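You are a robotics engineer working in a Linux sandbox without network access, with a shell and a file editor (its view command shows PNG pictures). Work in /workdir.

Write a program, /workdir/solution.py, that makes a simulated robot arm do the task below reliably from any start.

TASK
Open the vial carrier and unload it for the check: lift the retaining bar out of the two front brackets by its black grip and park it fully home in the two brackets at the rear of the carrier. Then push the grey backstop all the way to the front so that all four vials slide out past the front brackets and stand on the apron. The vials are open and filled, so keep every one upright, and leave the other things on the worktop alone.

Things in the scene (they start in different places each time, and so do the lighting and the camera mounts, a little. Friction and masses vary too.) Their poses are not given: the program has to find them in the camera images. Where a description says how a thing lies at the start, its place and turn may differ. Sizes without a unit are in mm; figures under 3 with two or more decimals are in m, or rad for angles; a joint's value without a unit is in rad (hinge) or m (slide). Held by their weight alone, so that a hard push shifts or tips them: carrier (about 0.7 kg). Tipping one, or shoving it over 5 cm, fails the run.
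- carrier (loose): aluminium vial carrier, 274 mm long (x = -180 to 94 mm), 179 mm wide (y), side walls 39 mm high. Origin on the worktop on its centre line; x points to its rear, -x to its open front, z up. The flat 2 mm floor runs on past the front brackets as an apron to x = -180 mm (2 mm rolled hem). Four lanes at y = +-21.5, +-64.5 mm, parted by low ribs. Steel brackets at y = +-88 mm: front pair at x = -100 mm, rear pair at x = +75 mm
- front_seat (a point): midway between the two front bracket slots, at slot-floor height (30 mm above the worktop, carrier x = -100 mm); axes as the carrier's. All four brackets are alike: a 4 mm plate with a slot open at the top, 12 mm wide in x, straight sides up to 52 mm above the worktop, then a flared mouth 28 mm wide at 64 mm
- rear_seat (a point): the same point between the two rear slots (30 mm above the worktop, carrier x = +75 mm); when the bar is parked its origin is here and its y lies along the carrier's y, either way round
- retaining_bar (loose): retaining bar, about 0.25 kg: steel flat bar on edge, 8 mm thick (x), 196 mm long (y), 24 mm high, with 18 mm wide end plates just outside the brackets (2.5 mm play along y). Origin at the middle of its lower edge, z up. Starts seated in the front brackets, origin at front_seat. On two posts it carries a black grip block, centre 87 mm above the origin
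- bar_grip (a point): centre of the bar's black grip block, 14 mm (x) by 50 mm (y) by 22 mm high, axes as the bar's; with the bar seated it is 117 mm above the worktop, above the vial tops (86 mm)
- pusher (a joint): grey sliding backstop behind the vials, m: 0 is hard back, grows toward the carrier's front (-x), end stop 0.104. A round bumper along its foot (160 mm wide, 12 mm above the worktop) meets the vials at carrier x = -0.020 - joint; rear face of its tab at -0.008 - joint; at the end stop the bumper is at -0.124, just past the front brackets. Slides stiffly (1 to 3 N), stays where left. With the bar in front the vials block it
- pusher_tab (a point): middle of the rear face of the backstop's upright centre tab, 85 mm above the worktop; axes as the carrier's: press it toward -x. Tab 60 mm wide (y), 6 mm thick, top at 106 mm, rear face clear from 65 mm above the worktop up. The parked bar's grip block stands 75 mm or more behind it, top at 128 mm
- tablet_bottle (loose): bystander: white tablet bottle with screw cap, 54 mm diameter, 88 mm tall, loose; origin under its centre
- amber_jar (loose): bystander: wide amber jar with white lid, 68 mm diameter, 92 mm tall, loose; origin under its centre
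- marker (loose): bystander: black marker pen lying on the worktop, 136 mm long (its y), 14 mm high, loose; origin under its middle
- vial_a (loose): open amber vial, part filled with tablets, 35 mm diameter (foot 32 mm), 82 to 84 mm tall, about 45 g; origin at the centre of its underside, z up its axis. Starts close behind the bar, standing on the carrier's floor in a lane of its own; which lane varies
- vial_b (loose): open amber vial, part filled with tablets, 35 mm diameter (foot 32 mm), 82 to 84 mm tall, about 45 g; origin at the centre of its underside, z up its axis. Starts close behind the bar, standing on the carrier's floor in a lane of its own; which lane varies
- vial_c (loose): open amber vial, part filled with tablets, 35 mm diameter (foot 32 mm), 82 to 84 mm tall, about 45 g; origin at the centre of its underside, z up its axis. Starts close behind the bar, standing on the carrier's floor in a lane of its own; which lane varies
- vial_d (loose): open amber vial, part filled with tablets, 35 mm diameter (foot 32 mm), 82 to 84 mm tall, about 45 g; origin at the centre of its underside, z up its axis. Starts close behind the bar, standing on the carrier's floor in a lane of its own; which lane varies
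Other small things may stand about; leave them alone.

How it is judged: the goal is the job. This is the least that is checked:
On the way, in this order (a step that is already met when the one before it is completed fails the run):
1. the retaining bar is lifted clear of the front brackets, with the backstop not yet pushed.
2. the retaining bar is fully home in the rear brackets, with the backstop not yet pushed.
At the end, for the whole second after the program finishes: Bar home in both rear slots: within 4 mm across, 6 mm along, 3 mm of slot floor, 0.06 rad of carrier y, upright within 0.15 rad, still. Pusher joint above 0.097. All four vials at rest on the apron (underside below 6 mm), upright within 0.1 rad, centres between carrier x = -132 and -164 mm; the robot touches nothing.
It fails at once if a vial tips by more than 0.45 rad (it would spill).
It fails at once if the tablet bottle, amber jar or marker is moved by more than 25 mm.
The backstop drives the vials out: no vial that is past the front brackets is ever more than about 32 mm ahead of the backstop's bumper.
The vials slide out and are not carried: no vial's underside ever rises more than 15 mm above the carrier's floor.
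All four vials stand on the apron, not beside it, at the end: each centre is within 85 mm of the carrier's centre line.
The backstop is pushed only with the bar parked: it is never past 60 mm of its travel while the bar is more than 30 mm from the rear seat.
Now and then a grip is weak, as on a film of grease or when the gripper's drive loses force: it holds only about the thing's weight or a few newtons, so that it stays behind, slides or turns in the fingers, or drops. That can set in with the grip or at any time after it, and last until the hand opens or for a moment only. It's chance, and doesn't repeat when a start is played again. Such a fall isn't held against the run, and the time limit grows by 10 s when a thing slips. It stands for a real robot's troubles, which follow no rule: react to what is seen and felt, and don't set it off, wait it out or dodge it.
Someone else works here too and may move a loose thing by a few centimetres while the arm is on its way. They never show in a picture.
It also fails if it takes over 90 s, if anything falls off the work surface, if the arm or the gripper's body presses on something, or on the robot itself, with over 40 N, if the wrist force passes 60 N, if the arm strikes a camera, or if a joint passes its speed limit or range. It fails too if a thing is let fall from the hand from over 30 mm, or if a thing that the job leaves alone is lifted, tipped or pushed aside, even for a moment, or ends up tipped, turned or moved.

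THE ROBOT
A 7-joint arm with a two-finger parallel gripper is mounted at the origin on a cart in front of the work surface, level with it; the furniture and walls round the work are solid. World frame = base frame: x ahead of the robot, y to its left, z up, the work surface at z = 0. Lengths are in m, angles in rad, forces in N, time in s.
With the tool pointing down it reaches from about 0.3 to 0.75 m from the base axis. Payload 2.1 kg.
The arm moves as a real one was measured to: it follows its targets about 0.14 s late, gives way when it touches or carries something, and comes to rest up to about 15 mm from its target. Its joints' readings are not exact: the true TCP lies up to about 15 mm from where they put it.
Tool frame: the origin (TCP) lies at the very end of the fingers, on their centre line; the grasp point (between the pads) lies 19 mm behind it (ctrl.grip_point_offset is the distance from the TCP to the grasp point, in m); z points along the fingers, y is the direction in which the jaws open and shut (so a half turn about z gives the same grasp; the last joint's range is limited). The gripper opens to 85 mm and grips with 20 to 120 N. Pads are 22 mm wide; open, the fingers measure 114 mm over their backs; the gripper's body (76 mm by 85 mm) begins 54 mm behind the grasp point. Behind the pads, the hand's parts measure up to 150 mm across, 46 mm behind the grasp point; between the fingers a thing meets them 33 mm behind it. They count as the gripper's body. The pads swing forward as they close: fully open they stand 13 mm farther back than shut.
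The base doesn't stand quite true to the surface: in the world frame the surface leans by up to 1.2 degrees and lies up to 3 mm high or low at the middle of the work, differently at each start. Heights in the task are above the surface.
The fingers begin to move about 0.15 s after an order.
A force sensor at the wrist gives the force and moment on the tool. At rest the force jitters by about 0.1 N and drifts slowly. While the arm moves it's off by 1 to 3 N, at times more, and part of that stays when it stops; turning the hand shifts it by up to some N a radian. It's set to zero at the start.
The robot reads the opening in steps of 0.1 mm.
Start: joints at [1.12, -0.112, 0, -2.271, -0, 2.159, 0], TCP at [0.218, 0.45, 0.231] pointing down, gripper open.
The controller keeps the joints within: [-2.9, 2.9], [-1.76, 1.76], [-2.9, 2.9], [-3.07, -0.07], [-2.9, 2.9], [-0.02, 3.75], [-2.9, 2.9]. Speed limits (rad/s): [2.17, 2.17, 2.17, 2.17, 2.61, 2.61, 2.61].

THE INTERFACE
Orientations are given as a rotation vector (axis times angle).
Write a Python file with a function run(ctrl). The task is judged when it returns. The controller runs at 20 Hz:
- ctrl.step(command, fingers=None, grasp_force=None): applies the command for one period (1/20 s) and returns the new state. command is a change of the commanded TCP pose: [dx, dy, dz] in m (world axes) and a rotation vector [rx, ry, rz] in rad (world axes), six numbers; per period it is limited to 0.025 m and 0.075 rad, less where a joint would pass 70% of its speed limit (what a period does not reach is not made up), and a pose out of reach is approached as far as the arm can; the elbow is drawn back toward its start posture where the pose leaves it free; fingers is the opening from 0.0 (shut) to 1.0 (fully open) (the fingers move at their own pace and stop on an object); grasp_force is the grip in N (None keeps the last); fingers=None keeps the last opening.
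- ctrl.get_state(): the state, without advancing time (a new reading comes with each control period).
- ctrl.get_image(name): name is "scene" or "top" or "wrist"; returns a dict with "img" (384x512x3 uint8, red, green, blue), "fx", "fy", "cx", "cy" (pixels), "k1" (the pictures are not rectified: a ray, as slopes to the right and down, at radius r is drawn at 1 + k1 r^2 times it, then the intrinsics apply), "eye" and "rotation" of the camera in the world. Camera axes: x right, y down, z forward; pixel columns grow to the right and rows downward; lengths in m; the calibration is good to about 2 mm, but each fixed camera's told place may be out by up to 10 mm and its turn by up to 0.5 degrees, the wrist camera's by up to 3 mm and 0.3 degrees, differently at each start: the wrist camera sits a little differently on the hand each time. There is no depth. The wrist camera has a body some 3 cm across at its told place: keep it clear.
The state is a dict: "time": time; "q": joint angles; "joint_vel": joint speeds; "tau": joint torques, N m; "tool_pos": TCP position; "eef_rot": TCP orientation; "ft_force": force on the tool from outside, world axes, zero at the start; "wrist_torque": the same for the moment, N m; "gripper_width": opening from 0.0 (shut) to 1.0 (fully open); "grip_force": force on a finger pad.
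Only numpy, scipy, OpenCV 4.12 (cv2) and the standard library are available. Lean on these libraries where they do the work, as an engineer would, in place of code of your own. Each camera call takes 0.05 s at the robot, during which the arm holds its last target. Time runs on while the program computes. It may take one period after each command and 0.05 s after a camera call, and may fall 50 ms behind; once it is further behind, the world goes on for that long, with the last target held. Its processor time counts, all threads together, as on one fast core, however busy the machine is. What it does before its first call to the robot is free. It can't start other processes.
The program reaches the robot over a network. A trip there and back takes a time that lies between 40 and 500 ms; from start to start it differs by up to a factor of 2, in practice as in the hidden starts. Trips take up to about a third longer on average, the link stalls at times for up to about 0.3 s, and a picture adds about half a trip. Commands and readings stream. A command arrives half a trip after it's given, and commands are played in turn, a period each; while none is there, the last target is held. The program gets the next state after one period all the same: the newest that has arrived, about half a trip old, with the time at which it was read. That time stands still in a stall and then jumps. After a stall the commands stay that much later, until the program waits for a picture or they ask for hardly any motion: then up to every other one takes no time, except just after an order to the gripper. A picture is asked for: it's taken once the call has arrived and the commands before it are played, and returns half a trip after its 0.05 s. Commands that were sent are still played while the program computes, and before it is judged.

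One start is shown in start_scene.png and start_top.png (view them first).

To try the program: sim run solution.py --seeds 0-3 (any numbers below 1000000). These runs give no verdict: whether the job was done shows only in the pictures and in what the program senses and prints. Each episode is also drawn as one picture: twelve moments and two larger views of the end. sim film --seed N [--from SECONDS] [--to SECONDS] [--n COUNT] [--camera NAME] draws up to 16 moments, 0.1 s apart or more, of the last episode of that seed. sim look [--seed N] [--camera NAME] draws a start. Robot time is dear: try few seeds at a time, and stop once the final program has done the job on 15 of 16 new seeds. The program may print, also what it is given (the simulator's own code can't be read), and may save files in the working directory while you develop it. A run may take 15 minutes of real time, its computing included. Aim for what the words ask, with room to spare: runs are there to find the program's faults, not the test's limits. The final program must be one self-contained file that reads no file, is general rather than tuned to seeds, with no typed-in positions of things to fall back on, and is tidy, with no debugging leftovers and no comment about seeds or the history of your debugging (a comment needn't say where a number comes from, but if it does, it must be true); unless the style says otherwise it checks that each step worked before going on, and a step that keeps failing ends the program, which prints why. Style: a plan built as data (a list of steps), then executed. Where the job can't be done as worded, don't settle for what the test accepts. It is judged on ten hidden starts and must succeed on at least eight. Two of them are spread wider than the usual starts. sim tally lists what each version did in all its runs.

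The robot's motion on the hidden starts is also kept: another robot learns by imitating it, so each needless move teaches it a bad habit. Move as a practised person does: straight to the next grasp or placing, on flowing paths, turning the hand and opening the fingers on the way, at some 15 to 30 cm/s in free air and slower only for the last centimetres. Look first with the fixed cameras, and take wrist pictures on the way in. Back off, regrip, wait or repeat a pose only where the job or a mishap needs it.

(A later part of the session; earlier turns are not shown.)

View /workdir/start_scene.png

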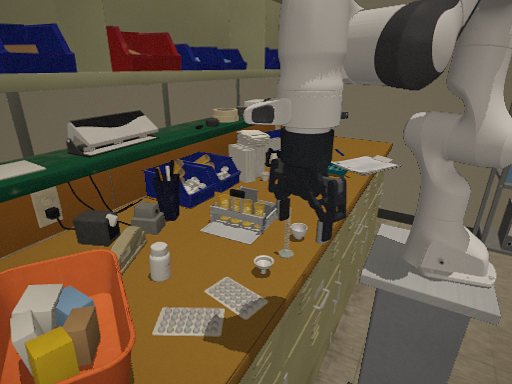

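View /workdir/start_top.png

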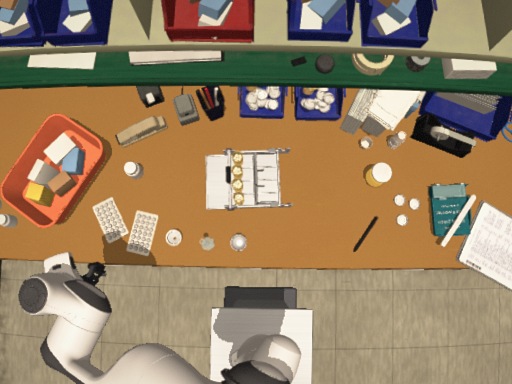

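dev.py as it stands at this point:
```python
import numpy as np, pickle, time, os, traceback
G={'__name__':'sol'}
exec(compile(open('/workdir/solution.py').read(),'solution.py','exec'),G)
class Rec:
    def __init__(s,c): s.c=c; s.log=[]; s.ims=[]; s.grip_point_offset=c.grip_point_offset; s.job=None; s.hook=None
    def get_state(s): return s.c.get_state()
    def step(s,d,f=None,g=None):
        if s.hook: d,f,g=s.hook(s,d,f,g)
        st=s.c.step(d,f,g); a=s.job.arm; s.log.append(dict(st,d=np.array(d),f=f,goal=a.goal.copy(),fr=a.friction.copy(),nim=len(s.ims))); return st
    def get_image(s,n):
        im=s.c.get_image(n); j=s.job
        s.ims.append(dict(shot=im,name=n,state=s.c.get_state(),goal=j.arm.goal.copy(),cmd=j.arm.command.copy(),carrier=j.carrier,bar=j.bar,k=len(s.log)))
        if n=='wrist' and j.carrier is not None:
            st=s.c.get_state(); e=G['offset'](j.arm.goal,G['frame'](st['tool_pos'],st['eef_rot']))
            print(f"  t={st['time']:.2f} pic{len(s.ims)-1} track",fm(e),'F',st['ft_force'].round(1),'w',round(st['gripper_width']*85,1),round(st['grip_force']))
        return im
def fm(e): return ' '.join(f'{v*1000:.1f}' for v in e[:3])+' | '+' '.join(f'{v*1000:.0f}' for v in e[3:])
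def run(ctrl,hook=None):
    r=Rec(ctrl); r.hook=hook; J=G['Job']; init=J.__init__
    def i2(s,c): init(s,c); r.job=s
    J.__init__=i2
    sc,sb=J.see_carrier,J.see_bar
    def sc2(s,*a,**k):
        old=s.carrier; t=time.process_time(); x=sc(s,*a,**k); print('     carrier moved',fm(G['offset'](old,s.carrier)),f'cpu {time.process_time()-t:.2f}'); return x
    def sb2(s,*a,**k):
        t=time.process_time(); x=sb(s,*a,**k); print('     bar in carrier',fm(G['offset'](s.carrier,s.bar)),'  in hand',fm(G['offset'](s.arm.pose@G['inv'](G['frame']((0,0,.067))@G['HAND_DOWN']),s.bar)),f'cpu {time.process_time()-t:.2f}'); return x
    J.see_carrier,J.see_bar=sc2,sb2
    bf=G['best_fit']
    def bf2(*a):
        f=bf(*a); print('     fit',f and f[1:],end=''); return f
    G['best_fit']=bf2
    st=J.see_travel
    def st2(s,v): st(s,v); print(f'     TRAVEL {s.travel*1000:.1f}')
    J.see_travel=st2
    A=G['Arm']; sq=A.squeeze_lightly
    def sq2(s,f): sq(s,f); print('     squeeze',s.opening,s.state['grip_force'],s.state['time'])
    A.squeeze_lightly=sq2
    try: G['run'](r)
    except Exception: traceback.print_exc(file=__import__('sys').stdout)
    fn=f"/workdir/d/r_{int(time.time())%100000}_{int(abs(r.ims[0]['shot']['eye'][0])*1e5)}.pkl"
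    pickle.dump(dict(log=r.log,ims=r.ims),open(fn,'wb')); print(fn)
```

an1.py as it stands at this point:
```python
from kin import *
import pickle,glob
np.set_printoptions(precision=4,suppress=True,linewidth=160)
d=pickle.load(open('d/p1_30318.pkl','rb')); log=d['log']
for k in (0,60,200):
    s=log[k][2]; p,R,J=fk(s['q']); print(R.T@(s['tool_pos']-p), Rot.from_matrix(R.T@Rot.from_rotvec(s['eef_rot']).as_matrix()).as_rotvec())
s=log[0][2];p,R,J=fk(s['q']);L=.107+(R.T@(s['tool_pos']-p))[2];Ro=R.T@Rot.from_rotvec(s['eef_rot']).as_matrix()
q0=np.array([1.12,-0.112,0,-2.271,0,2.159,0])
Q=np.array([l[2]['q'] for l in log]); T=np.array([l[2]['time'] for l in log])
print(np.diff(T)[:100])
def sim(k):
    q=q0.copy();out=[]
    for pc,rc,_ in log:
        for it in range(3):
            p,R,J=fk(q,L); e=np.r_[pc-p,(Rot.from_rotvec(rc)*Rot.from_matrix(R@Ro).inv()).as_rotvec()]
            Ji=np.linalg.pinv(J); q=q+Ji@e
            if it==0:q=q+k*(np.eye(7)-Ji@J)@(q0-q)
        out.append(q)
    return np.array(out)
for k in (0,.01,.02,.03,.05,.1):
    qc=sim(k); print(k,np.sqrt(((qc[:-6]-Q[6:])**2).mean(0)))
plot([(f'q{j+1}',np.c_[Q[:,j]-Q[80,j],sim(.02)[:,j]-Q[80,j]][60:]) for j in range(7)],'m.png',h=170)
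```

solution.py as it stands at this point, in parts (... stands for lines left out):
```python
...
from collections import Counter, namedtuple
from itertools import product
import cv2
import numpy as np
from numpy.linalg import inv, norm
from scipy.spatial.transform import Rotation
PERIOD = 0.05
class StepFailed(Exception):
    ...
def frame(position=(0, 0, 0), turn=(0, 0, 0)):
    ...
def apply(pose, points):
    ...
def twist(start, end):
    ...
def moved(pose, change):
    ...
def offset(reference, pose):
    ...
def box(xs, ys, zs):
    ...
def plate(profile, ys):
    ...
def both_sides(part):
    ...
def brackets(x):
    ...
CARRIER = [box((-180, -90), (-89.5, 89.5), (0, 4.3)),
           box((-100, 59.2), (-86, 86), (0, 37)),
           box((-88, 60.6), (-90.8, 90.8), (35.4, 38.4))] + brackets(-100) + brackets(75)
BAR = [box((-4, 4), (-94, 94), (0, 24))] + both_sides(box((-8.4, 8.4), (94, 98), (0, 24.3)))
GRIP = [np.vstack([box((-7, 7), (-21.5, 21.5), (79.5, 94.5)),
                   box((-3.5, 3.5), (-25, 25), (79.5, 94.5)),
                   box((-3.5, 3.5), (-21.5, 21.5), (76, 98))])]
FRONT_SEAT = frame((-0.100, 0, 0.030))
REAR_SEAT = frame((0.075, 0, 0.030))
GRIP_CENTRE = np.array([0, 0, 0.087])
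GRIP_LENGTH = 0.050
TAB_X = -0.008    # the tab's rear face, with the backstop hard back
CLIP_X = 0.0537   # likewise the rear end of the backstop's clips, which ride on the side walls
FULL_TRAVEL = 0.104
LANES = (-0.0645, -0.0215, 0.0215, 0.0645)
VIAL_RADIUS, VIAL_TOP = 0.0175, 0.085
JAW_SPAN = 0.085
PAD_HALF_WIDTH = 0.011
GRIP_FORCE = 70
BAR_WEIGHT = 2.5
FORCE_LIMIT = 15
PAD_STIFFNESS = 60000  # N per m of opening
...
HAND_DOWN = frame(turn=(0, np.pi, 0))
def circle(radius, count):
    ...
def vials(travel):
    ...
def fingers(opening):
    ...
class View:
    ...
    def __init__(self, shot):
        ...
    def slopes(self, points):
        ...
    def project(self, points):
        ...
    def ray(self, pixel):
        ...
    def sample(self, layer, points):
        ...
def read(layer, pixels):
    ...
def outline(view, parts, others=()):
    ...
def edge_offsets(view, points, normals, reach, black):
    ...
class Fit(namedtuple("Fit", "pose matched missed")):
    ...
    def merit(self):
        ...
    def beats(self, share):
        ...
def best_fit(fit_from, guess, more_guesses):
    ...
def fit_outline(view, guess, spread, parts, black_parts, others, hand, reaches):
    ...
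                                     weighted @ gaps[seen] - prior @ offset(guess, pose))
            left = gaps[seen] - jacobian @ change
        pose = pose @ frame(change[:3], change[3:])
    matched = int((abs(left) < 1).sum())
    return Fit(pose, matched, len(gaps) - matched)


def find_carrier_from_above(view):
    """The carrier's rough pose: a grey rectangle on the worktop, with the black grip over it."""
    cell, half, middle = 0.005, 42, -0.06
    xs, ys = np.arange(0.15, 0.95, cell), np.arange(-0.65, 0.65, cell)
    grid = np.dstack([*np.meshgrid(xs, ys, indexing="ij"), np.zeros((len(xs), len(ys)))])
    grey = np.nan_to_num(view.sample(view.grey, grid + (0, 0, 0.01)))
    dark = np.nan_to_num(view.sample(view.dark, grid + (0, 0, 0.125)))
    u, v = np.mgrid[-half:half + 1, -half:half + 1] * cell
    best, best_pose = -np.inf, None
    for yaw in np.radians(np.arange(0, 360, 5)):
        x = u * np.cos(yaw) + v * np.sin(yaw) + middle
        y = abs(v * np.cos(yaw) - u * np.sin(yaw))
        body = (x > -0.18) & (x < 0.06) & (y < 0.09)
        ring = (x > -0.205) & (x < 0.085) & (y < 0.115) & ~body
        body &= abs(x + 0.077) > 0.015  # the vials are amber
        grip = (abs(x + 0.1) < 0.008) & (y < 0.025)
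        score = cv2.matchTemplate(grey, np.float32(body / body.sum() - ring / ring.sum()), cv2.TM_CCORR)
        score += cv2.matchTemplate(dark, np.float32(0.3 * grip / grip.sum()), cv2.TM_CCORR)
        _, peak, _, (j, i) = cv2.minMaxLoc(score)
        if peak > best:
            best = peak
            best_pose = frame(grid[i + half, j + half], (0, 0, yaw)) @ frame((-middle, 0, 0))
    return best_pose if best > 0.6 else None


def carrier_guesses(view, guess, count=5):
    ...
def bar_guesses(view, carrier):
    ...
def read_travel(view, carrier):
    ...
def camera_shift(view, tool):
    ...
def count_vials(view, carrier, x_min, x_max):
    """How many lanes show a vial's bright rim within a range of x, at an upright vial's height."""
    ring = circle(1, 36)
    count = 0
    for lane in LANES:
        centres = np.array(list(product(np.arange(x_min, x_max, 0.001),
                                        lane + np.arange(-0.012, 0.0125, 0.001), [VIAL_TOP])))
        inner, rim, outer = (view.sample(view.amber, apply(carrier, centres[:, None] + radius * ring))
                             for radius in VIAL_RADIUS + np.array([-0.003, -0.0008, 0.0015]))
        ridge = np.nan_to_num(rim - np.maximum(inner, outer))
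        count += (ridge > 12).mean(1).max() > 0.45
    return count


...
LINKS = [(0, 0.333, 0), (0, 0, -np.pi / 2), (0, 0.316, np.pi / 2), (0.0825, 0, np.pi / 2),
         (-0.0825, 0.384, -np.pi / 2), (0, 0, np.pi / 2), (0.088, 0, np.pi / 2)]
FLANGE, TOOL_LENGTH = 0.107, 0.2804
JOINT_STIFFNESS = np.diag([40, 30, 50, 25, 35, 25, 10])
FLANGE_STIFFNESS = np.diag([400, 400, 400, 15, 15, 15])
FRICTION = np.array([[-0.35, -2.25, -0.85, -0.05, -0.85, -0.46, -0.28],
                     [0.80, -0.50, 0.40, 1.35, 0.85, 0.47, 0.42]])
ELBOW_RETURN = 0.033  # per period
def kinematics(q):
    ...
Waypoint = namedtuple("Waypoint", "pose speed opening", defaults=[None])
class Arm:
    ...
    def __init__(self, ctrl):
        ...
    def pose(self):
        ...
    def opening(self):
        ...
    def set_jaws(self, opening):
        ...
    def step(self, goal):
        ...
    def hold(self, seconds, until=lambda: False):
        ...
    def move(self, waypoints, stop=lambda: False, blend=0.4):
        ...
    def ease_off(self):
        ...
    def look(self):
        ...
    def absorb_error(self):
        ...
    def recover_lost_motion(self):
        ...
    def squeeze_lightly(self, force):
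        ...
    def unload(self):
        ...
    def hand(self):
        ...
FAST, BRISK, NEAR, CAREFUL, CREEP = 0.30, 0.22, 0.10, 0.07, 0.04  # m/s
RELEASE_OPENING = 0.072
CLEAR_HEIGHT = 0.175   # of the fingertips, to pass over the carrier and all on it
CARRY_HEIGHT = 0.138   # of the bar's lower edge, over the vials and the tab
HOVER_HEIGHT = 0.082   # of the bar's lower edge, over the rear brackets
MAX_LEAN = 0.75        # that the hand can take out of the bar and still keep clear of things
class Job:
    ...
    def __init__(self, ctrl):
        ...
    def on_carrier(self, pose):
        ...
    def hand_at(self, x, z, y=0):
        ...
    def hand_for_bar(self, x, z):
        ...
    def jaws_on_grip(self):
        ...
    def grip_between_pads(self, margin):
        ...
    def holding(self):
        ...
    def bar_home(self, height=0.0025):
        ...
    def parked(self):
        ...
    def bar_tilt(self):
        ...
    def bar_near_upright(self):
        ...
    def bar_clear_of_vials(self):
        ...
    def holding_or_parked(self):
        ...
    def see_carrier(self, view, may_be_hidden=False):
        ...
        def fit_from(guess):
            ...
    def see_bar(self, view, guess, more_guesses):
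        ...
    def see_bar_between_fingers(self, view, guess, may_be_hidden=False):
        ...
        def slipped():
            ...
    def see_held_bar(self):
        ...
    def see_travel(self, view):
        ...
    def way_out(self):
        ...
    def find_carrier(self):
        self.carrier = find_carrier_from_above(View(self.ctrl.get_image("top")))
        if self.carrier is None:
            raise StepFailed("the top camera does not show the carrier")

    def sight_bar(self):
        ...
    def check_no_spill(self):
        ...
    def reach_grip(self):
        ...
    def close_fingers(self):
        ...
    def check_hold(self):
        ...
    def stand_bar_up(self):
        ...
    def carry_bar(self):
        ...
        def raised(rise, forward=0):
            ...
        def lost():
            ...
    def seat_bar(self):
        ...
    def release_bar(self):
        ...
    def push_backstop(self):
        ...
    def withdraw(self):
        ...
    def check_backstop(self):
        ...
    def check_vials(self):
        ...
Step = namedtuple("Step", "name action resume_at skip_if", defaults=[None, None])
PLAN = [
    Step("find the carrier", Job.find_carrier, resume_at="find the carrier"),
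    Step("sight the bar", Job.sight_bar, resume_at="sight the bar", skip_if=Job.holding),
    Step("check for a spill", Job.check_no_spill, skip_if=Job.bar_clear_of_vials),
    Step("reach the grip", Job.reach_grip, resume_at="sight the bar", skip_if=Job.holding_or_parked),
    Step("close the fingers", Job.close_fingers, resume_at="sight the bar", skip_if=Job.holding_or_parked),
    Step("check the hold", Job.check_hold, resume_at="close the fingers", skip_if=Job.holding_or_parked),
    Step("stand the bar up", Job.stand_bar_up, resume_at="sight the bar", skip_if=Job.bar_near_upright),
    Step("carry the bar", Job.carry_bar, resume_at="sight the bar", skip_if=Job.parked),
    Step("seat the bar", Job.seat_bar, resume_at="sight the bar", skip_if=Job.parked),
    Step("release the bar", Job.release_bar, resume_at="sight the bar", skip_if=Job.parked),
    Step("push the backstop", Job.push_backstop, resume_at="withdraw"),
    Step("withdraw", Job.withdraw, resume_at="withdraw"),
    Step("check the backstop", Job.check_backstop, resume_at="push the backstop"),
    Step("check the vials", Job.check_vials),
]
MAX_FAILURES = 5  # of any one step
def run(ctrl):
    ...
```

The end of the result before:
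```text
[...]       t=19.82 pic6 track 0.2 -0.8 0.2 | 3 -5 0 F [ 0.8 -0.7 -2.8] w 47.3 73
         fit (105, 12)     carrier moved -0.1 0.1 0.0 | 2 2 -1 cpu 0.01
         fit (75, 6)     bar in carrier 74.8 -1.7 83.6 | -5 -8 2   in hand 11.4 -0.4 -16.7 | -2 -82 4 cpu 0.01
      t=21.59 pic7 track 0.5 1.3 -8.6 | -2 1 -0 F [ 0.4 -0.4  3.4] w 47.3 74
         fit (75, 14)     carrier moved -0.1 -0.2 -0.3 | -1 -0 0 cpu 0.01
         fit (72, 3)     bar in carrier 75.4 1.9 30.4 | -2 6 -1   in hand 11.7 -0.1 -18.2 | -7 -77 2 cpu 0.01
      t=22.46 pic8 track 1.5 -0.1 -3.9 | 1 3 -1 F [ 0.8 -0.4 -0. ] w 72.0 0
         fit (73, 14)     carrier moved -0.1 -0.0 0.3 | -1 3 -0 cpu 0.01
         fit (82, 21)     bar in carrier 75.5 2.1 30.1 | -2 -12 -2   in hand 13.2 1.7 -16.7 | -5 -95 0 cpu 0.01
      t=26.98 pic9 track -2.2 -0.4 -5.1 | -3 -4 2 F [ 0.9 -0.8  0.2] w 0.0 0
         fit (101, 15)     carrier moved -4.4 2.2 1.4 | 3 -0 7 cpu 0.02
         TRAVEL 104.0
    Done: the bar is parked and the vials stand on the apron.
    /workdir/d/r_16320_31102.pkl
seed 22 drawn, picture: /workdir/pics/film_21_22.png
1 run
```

```bash
cd /workdir; sed -i 's/max() > 0.45/max() > 0.35/' solution.py; sim film --seed 22 --from 14.5 --to 22.5 --n 12 --camera wrist
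mk(){ sed "s/if x>0.0:/if $2:/" drop_c.py > drop_$1.py; }; mk d "z>0.08"; mk e "x>0.07 and z<0.1"; mk f "x>-0.04"
sim run drop_d.py --seeds 24 > od.txt; sim run drop_e.py --seeds 25 > oe.txt; sim run drop_f.py --seeds 26 > of.txt; cut -c1-140 od.txt oe.txt of.txt | grep -v "carrier moved"
```

View /workdir/pics/film_21_22.png

```text
picture: /workdir/pics/part_2_22.png
seed 24: ran (22.62 s, 0.7 s of it while the program computed)
  peaks (forces smoothed over 0.04 s; joint_speed as a share of its limit): {'wrist_N': 6.69, 'joint_speed': 0.39}
  printed:
      t=3.41 pic1 track 0.5 -0.2 -0.4 | -2 -1 -2 F [ 0.2 -0.9 -0. ] w 85.0 0
         fit (74, 0)     bar in carrier -101.0 1.1 29.2 | 1 1 0   in hand 16.6 18.0 -73.6 | 25 17 -13 cpu 0.01
      t=5.52 pic2 track 0.2 -0.0 1.0 | 1 2 -0 F [-0.  -1.2  1.2] w 48.7 73
         fit (32, 4)     bar in carrier -101.2 1.9 30.5 | -6 4 3   in hand 0.4 0.6 1.6 | -5 0 2 cpu 0.01
      DROP at -0.10338646328608851 0.08405240803108403
    'carry the bar' failed: the bar slipped out of the fingers.
      t=8.47 pic3 track 3.1 -1.0 -1.3 | -2 6 0 F [-0.1 -1.  -0. ] w 85.0 0
         fit (74, 1)     bar in carrier -102.7 4.3 41.3 | -135 187 -8   in hand 1.0 -0.8 -97.0 | -139 182 -11 cpu 0.25
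      t=10.87 pic4 track -0.7 1.5 1.3 | 0 -4 -1 F [ 0.3 -1.2  2.4] w 48.7 72
         fit (46, 4)     bar in carrier -102.9 6.8 42.2 | -139 189 -5   in hand -17.2 0.3 2.7 | -6 194 3 cpu 0.01
      t=13.66 pic5 track -1.5 -0.5 4.2 | 3 -2 -2 F [-0.2 -0.9 -2.8] w 48.7 73
         fit (77, 5)     bar in carrier 77.2 0.7 76.3 | -2 -4 -1   in hand -17.0 -0.2 2.6 | -2 192 1 cpu 0.02
      t=15.46 pic6 track 1.0 0.4 -6.7 | -3 1 -1 F [-0.4 -0.8  3.2] w 48.7 74
         fit (52, 5)     bar in carrier 72.8 0.8 30.3 | 3 -2 1   in hand -17.2 0.0 2.8 | -4 191 2 cpu 0.01
      t=16.44 pic7 track 0.8 -0.5 -3.2 | -1 2 1 F [ 0.  -1.  -0.1] w 72.0 0
         fit (68, 8)     bar in carrier 73.0 0.9 30.2 | 3 -10 -1   in hand -17.7 0.9 3.1 | -3 181 3 cpu 0.02
      t=21.12 pic8 track -1.0 -0.0 -5.1 | -3 -4 1 F [ 0.  -1.2 -0.2] w 0.0 0
         TRAVEL 104.5
    Done: the bar is parked and the vials stand on the apron.
    /workdir/d/r_16391_27910.pkl
seed 24 drawn, picture: /workdir/pics/film_22_24.png
1 run
seed 25: ran (16.89 s, 0.42 s of it while the program computed)
  peaks (forces smoothed over 0.04 s; joint_speed as a share of its limit): {'wrist_N': 4.93, 'joint_speed': 0.39}
  printed:
      t=3.50 pic1 track 1.1 -0.3 -1.2 | -3 -1 -2 F [ 0.1 -0.1  0.1] w 85.0 0
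         fit (74, 0)     bar in carrier -101.6 1.5 28.7 | 2 -0 -1   in hand -3.9 17.7 -74.2 | -5 -6 -38 cpu 0.02
      t=5.54 pic2 track 1.0 -1.6 1.4 | -1 4 0 F [ 0.4 -0.   1.2] w 48.7 73
         fit (30, 4)     bar in carrier -101.7 0.2 30.4 | -2 4 3   in hand 1.1 0.3 2.4 | -5 -2 3 cpu 0.01
      DROP at 0.07454902070382406 0.09969158910528435
      t=8.13 pic3 track 0.4 1.9 -1.5 | -3 -3 -6 F [ 0.1 -0.2  0.2] w 18.0 0
    'carry the bar' failed: the bar slipped out of the fingers.
      t=10.13 pic4 track 1.6 1.9 -2.9 | -3 5 -1 F [-0.1  0.  -0.1] w 85.0 0
         fit (79, 0)     bar in carrier 73.6 -0.2 28.9 | 2 -3 -1   in hand 9.8 0.0 -110.9 | -1 -10 -1 cpu 0.02
      t=15.47 pic5 track -2.7 -0.2 -5.0 | -4 -3 3 F [ 0.1 -0.1 -0. ] w 0.0 0
         TRAVEL 104.5
    Done: the bar is parked and the vials stand on the apron.
    /workdir/d/r_16441_30189.pkl
seed 25 drawn, picture: /workdir/pics/film_23_25.png
1 run
seed 26: ran (31.55 s, 0.66 s of it while the program computed)
  peaks (forces smoothed over 0.04 s; joint_speed as a share of its limit): {'wrist_N': 9.55, 'joint_speed': 0.42}
  printed:
      t=3.12 pic1 track 0.4 -0.0 -0.0 | -2 -1 0 F [-0.   0.4 -0. ] w 85.0 0
         fit (67, 7)     bar in carrier -101.2 0.4 29.3 | -2 -2 -0   in hand 7.4 15.8 -75.1 | 5 -4 -26 cpu 0.01
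      t=5.08 pic2 track 0.1 -1.6 1.8 | 0 2 0 F [-0.1  0.3  1.2] w 48.7 73
         fit (31, 4)     bar in carrier -101.3 0.0 30.7 | -5 7 2   in hand 0.9 1.0 2.3 | -3 -1 2 cpu 0.01
      DROP at -0.03741734098272935 0.13794963748987854
    'carry the bar' failed: the bar slipped out of the fingers.
      t=8.32 pic3 track 2.6 1.7 0.0 | 1 6 1 F [0.  0.3 0.3] w 85.0 0
         fit None'sight the bar' failed: the wrist camera does not show the bar.
      t=9.55 pic4 track 0.9 1.0 -1.2 | -1 5 -1 F [-0.   0.4 -0.3] w 85.0 0
         fit None'sight the bar' failed: the wrist camera does not show the bar.
      t=10.84 pic5 track 0.9 1.0 -0.9 | -1 5 -1 F [ 0.3  0.6 -0.3] w 85.0 0
         fit (47, 5)     bar in carrier 33.9 -2.3 52.2 | 10 2104 10   in hand 47.2 -1.9 -146.2 | 10 2100 8 cpu 0.32
      t=13.87 pic6 track -0.7 1.3 -1.2 | -1 -6 -4 F [-1.3  0.7 -0. ] w 47.7 72
         fit (21, 0)     bar in carrier 33.2 -1.3 52.7 | 16 2104 26   in hand -76.0 -0.1 115.9 | 10 2111 12 cpu 0.01
         squeeze 0.04963442622950819 7.85785898566246 17.5833
      t=20.62 pic7 track 3.4 0.6 3.7 | 4 7 -2 F [ 0.1  0.6 -2.9] w 47.3 73
         fit (78, 6)     bar in carrier 61.0 -2.4 96.4 | 10 220 -0   in hand -13.7 0.6 -13.3 | 3 215 -5 cpu 0.01
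      t=21.86 pic8 track 2.2 0.8 0.6 | 1 5 5 F [ 0.6  0.3 -2.3] w 47.3 73
         fit (69, 5)     bar in carrier 67.6 1.0 80.9 | -4 10 -1   in hand -18.7 1.2 -12.4 | -1 228 1 cpu 0.01
      t=23.64 pic9 track -1.6 -0.7 -5.8 | -5 1 -7 F [-0.7  0.9  1.4] w 47.3 74
         fit (58, 10)     bar in carrier 76.3 -1.2 30.2 | -3 14 1   in hand -16.0 0.4 -12.6 | -7 243 -4 cpu 0.01
      t=24.52 pic10 track -1.4 -1.3 -2.3 | -3 0 -5 F [ 0.1 -0.   0.2] w 72.0 0
         fit (77, 22)     bar in carrier 76.4 -1.0 30.0 | -0 -15 -1   in hand -16.6 1.3 -12.2 | -3 218 -4 cpu 0.01
      t=30.14 pic11 track -3.4 -0.4 -5.0 | -3 -6 3 F [-0.2  0.3 -0.3] w 0.0 0
         TRAVEL 104.5
    Done: the bar is parked and the vials stand on the apron.
    /workdir/d/r_16512_27965.pkl
seed 26 drawn, picture: /workdir/pics/film_24_26.png
1 run
```

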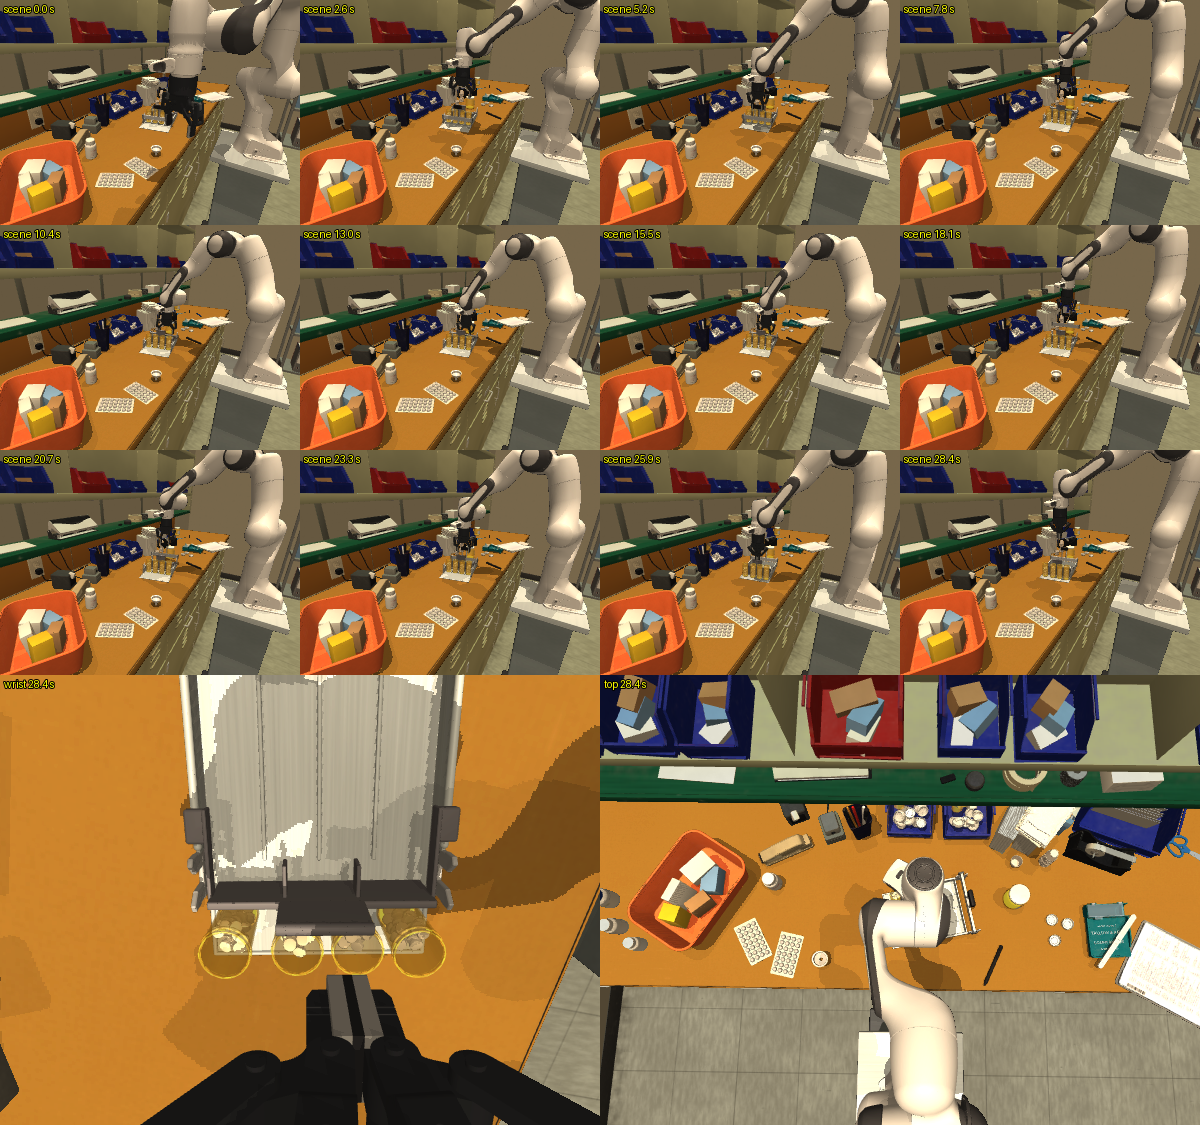

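```bash
cd /workdir; mkdir -p looks; for s in $(seq 100 139); do f=$(sim look --seed $s --camera top | awk '{print $2}'); mv $f looks/$s.png; done
cat > t5.py <<'E'
import pickle,glob
from solution import *
src=open('solution.py').read().replace("return best_pose if best > 0.6 else None","return best_pose,best")
G={};exec(src,G)
shot=pickle.load(open('d/p1_30318.pkl','rb'))['top']; out=[];R=[]
for f in sorted(glob.glob('looks/*.png')):
    im=cv2.imread(f); v=View(dict(shot,img=im[...,::-1])); T,sc=G['find_carrier_from_above'](v)
    R.append(np.r_[T[:2,3],np.degrees(offset(np.eye(4),T)[5]),sc])
    cv2.polylines(im,[v.project(apply(T,[(-.18,-.09,0),(.094,-.09,0),(.094,.09,0),(-.18,.09,0)])).astype(np.int32)],False,(0,255,0))
    out.append(im[100:260,130:390])
R=np.array(R);print(R.min(0),R.max(0))
cv2.imwrite('m.png',np.vstack([np.hstack(out[k:k+5]) for k in range(0,40,5)]))
d=pickle.load(open('d/p1_30318.pkl','rb')); t=View(d['top']); s=View(d['scene'])
for name,pt,ps in (('green',(256,96),(60,198)),('green',(256,96),(150,163)),('upper',(256,55),(100,77))):
    a,b=t.ray(np.array(pt,float)),s.ray(np.array(ps,float)); k=np.linalg.solve(np.c_[a[[0,2]],-b[[0,2]]],(s.pose[:3,3]-t.pose[:3,3])[[0,2]]); print(name,t.pose[:3,3]+k[0]*a)
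cv2.imwrite('m2.png',cv2.resize(np.hstack([d['top']['img'],d['scene']['img']])[...,::-1],None,fx=1.5,fy=1.5))
E
python3 t5.py
cat > t6.py <<'E'
import pickle,glob,time
from solution import *
rng=np.random.default_rng(0); bad=0;n=0;worst=np.zeros(6);wb=np.zeros(6)
for f in sorted(glob.glob('d/r_15[5-7]*')):
    d=pickle.load(open(f,'rb'))
    if len(d['ims'])!=7: continue
    for k in range(1,7):
        I=d['ims'][k]
        class c:
            get_state=lambda:I['state']
        def go(img,dT):
            j=Job(c); j.carrier=I['carrier']@dT; v=View(dict(I['shot'],img=img))
            if k==1: j.see_carrier(v); j.see_bar(v,j.carrier@FRONT_SEAT,lambda:bar_guesses(v,j.carrier))
            elif k==6: j.bar=I['bar']; j.travel=.104; j.see_carrier(v); j.see_travel(v); assert j.travel>.101 and count_vials(v,j.carrier,-.164,-.132)==4,'final'
            else: j.see_bar_between_fingers(v,d['ims'][k+1]['bar'] if k<5 else I['bar'],k==2)
            return j
        ref=go(I['shot']['img'],np.eye(4))
        for gain in (.55,1,1,1.35):
            img=np.clip(I['shot']['img']*gain*rng.uniform(.9,1.1,3)+rng.normal(0,3,(384,512,3)),0,255).astype(np.uint8)
            dT=frame(np.r_[rng.uniform(-.035,.035,2),0],(0,0,rng.uniform(-.15,.15))) if gain==1 and k in(1,3,6) else np.eye(4)
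            n+=1
            try:
                j=go(img,dT); e=abs(offset(ref.carrier,j.carrier)); eb=abs(offset(ref.bar,j.bar))
                if e[:3].max()>.002 or eb[:3].max()>.002: print('off',f,k,gain,e.round(4),eb.round(4))
            except (StepFailed,AssertionError) as x: bad+=1; print(f,k,gain,x)
print(bad,n)
E
python3 t6.py
```

View /workdir/m.png

View /workdir/m2.png

```text
[   0.48977066   -0.12908847 -105.            0.86134857] [  0.63958111   0.15303848 -60.           1.05632091]
green [0.7928541  0.03923916 0.20458317]
green [0.79277181 0.03923843 0.20478278]
upper [0.7882298  0.03812824 0.464177  ]
Traceback (most recent call last):
  File "/workdir/t6.py", line 17, in <module>
    ref=go(I['shot']['img'],np.eye(4))
  File "/workdir/t6.py", line 15, in go
    else: j.see_bar_between_fingers(v,d['ims'][k+1]['bar'] if k<5 else I['bar'],k==2)
          ~~~~~~~~~~~~~~~~~~~~~~~~~^^^^^^^^^^^^^^^^^^^^^^^^^^^^^^^^^^^^^^^^^^^^^^^^^^
  File "/workdir/solution.py", line 642, in see_bar_between_fingers
    self.see_bar(view, guess, slipped)
    ~~~~~~~~~~~~^^^^^^^^^^^^^^^^^^^^^^
  File "/workdir/solution.py", line 630, in see_bar
    raise StepFailed("the wrist camera does not show the bar")
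solution.StepFailed: the wrist camera does not show the bar
```

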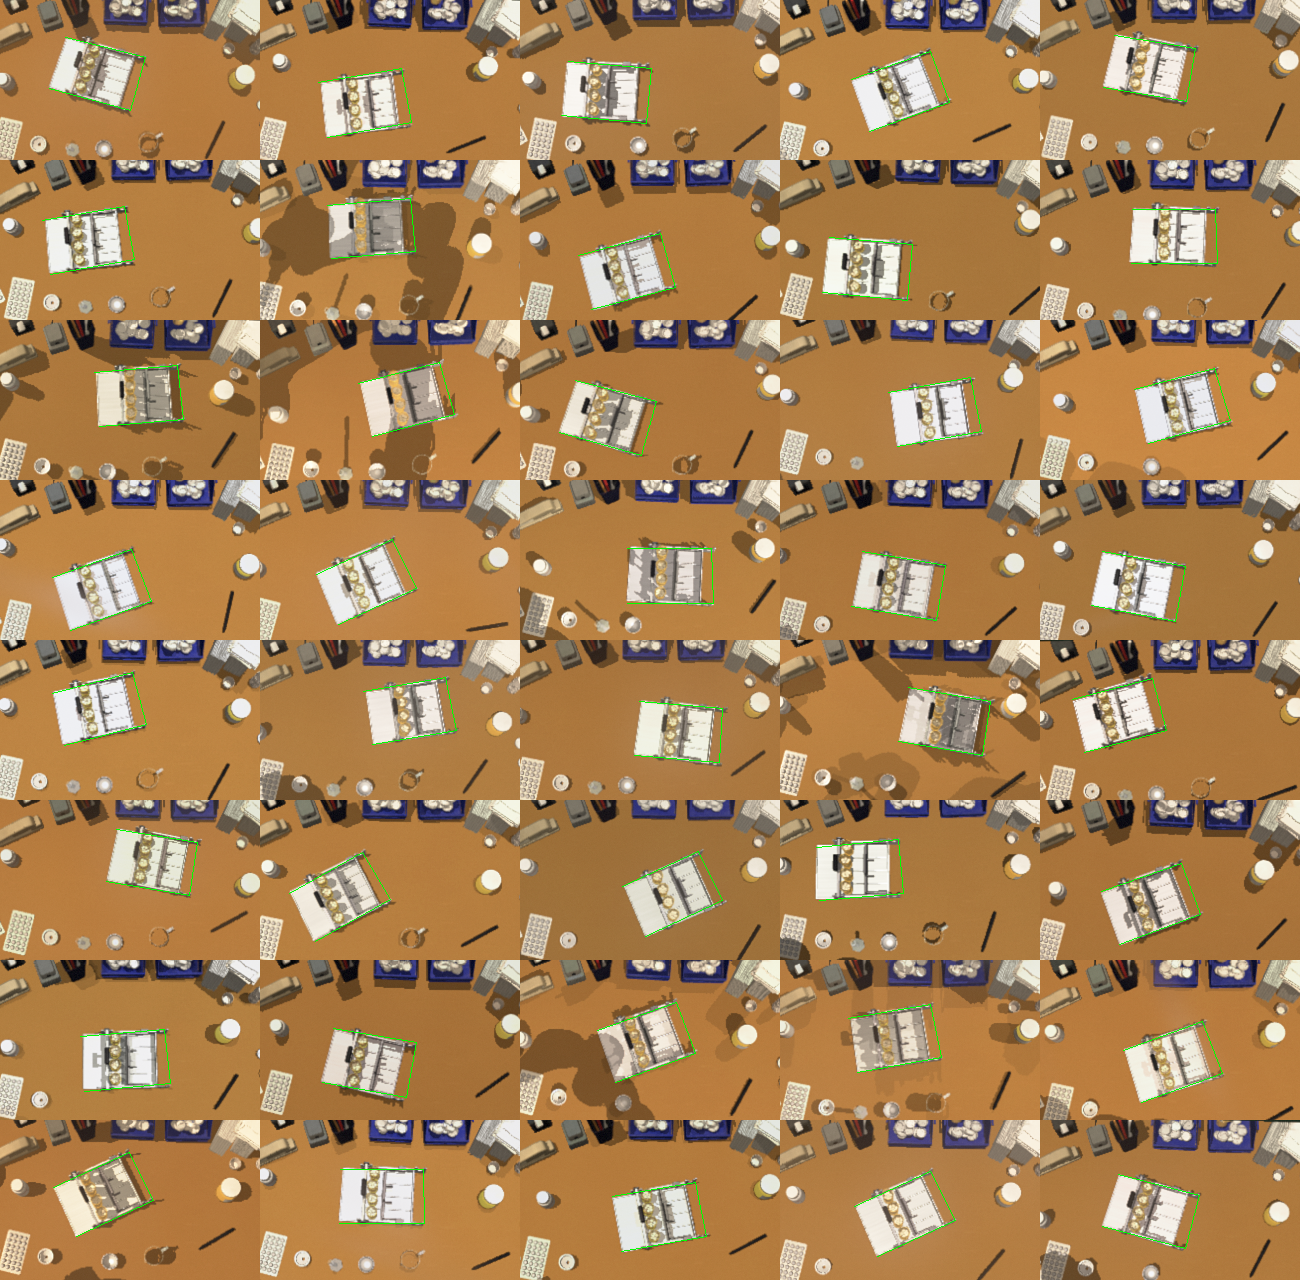

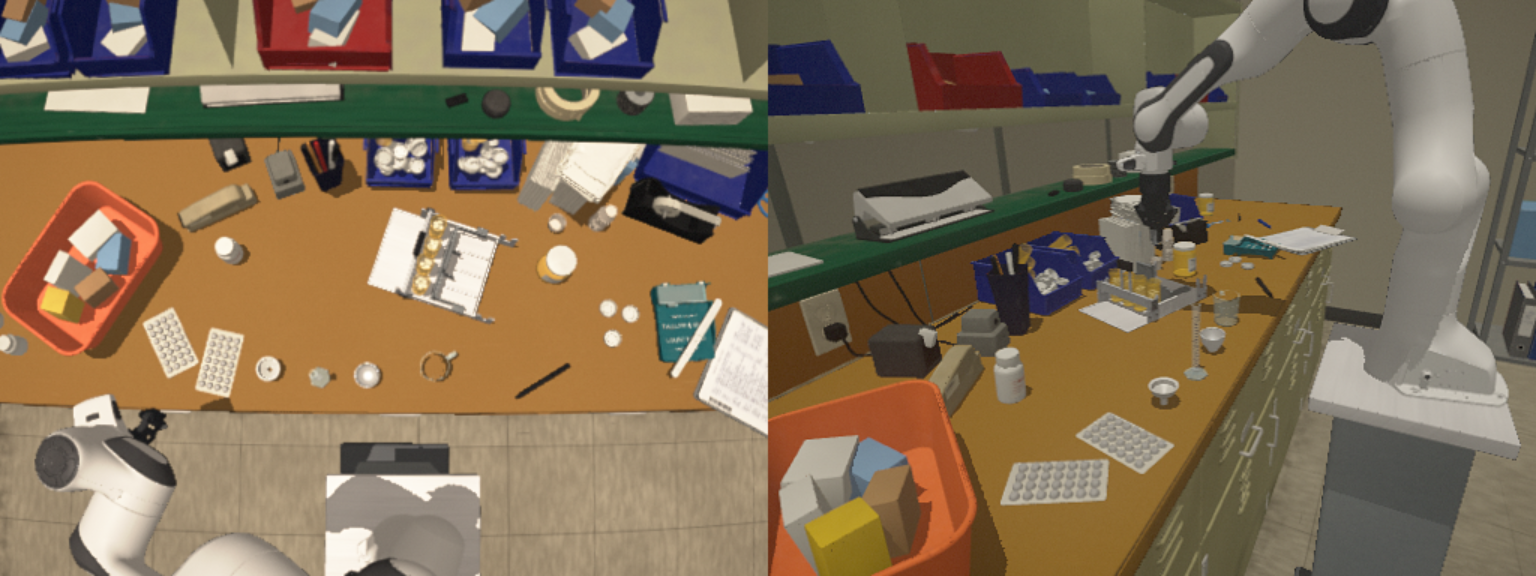

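```bash
cd /workdir; sed -i "s/if k<5 else I\['bar'\]/if k in(3,4) else I['bar']/" t6.py; python3 t6.py; python3 -c "
import pickle
from solution import *
s=View(pickle.load(open('d/p1_30318.pkl','rb'))['scene']);e=s.pose[:3,3]
a=s.ray(np.array([285.,249]));p=e-a*e[2]/a[2];b=s.ray(np.array([286.,184]));print(p,e+b*(p[1]-e[1])/b[1])"
```

```text
d/r_15526_32044.pkl 1 1 the wrist camera does not show the carrier
d/r_15526_32044.pkl 6 1 the wrist camera does not show the carrier
d/r_15526_32044.pkl 6 1 the wrist camera does not show the carrier
d/r_15687_26262.pkl 1 1.35 the wrist camera does not show the bar
4 192
[0.3451979  0.16465147 0.        ] [0.3436368  0.16465147 0.19553378]
```

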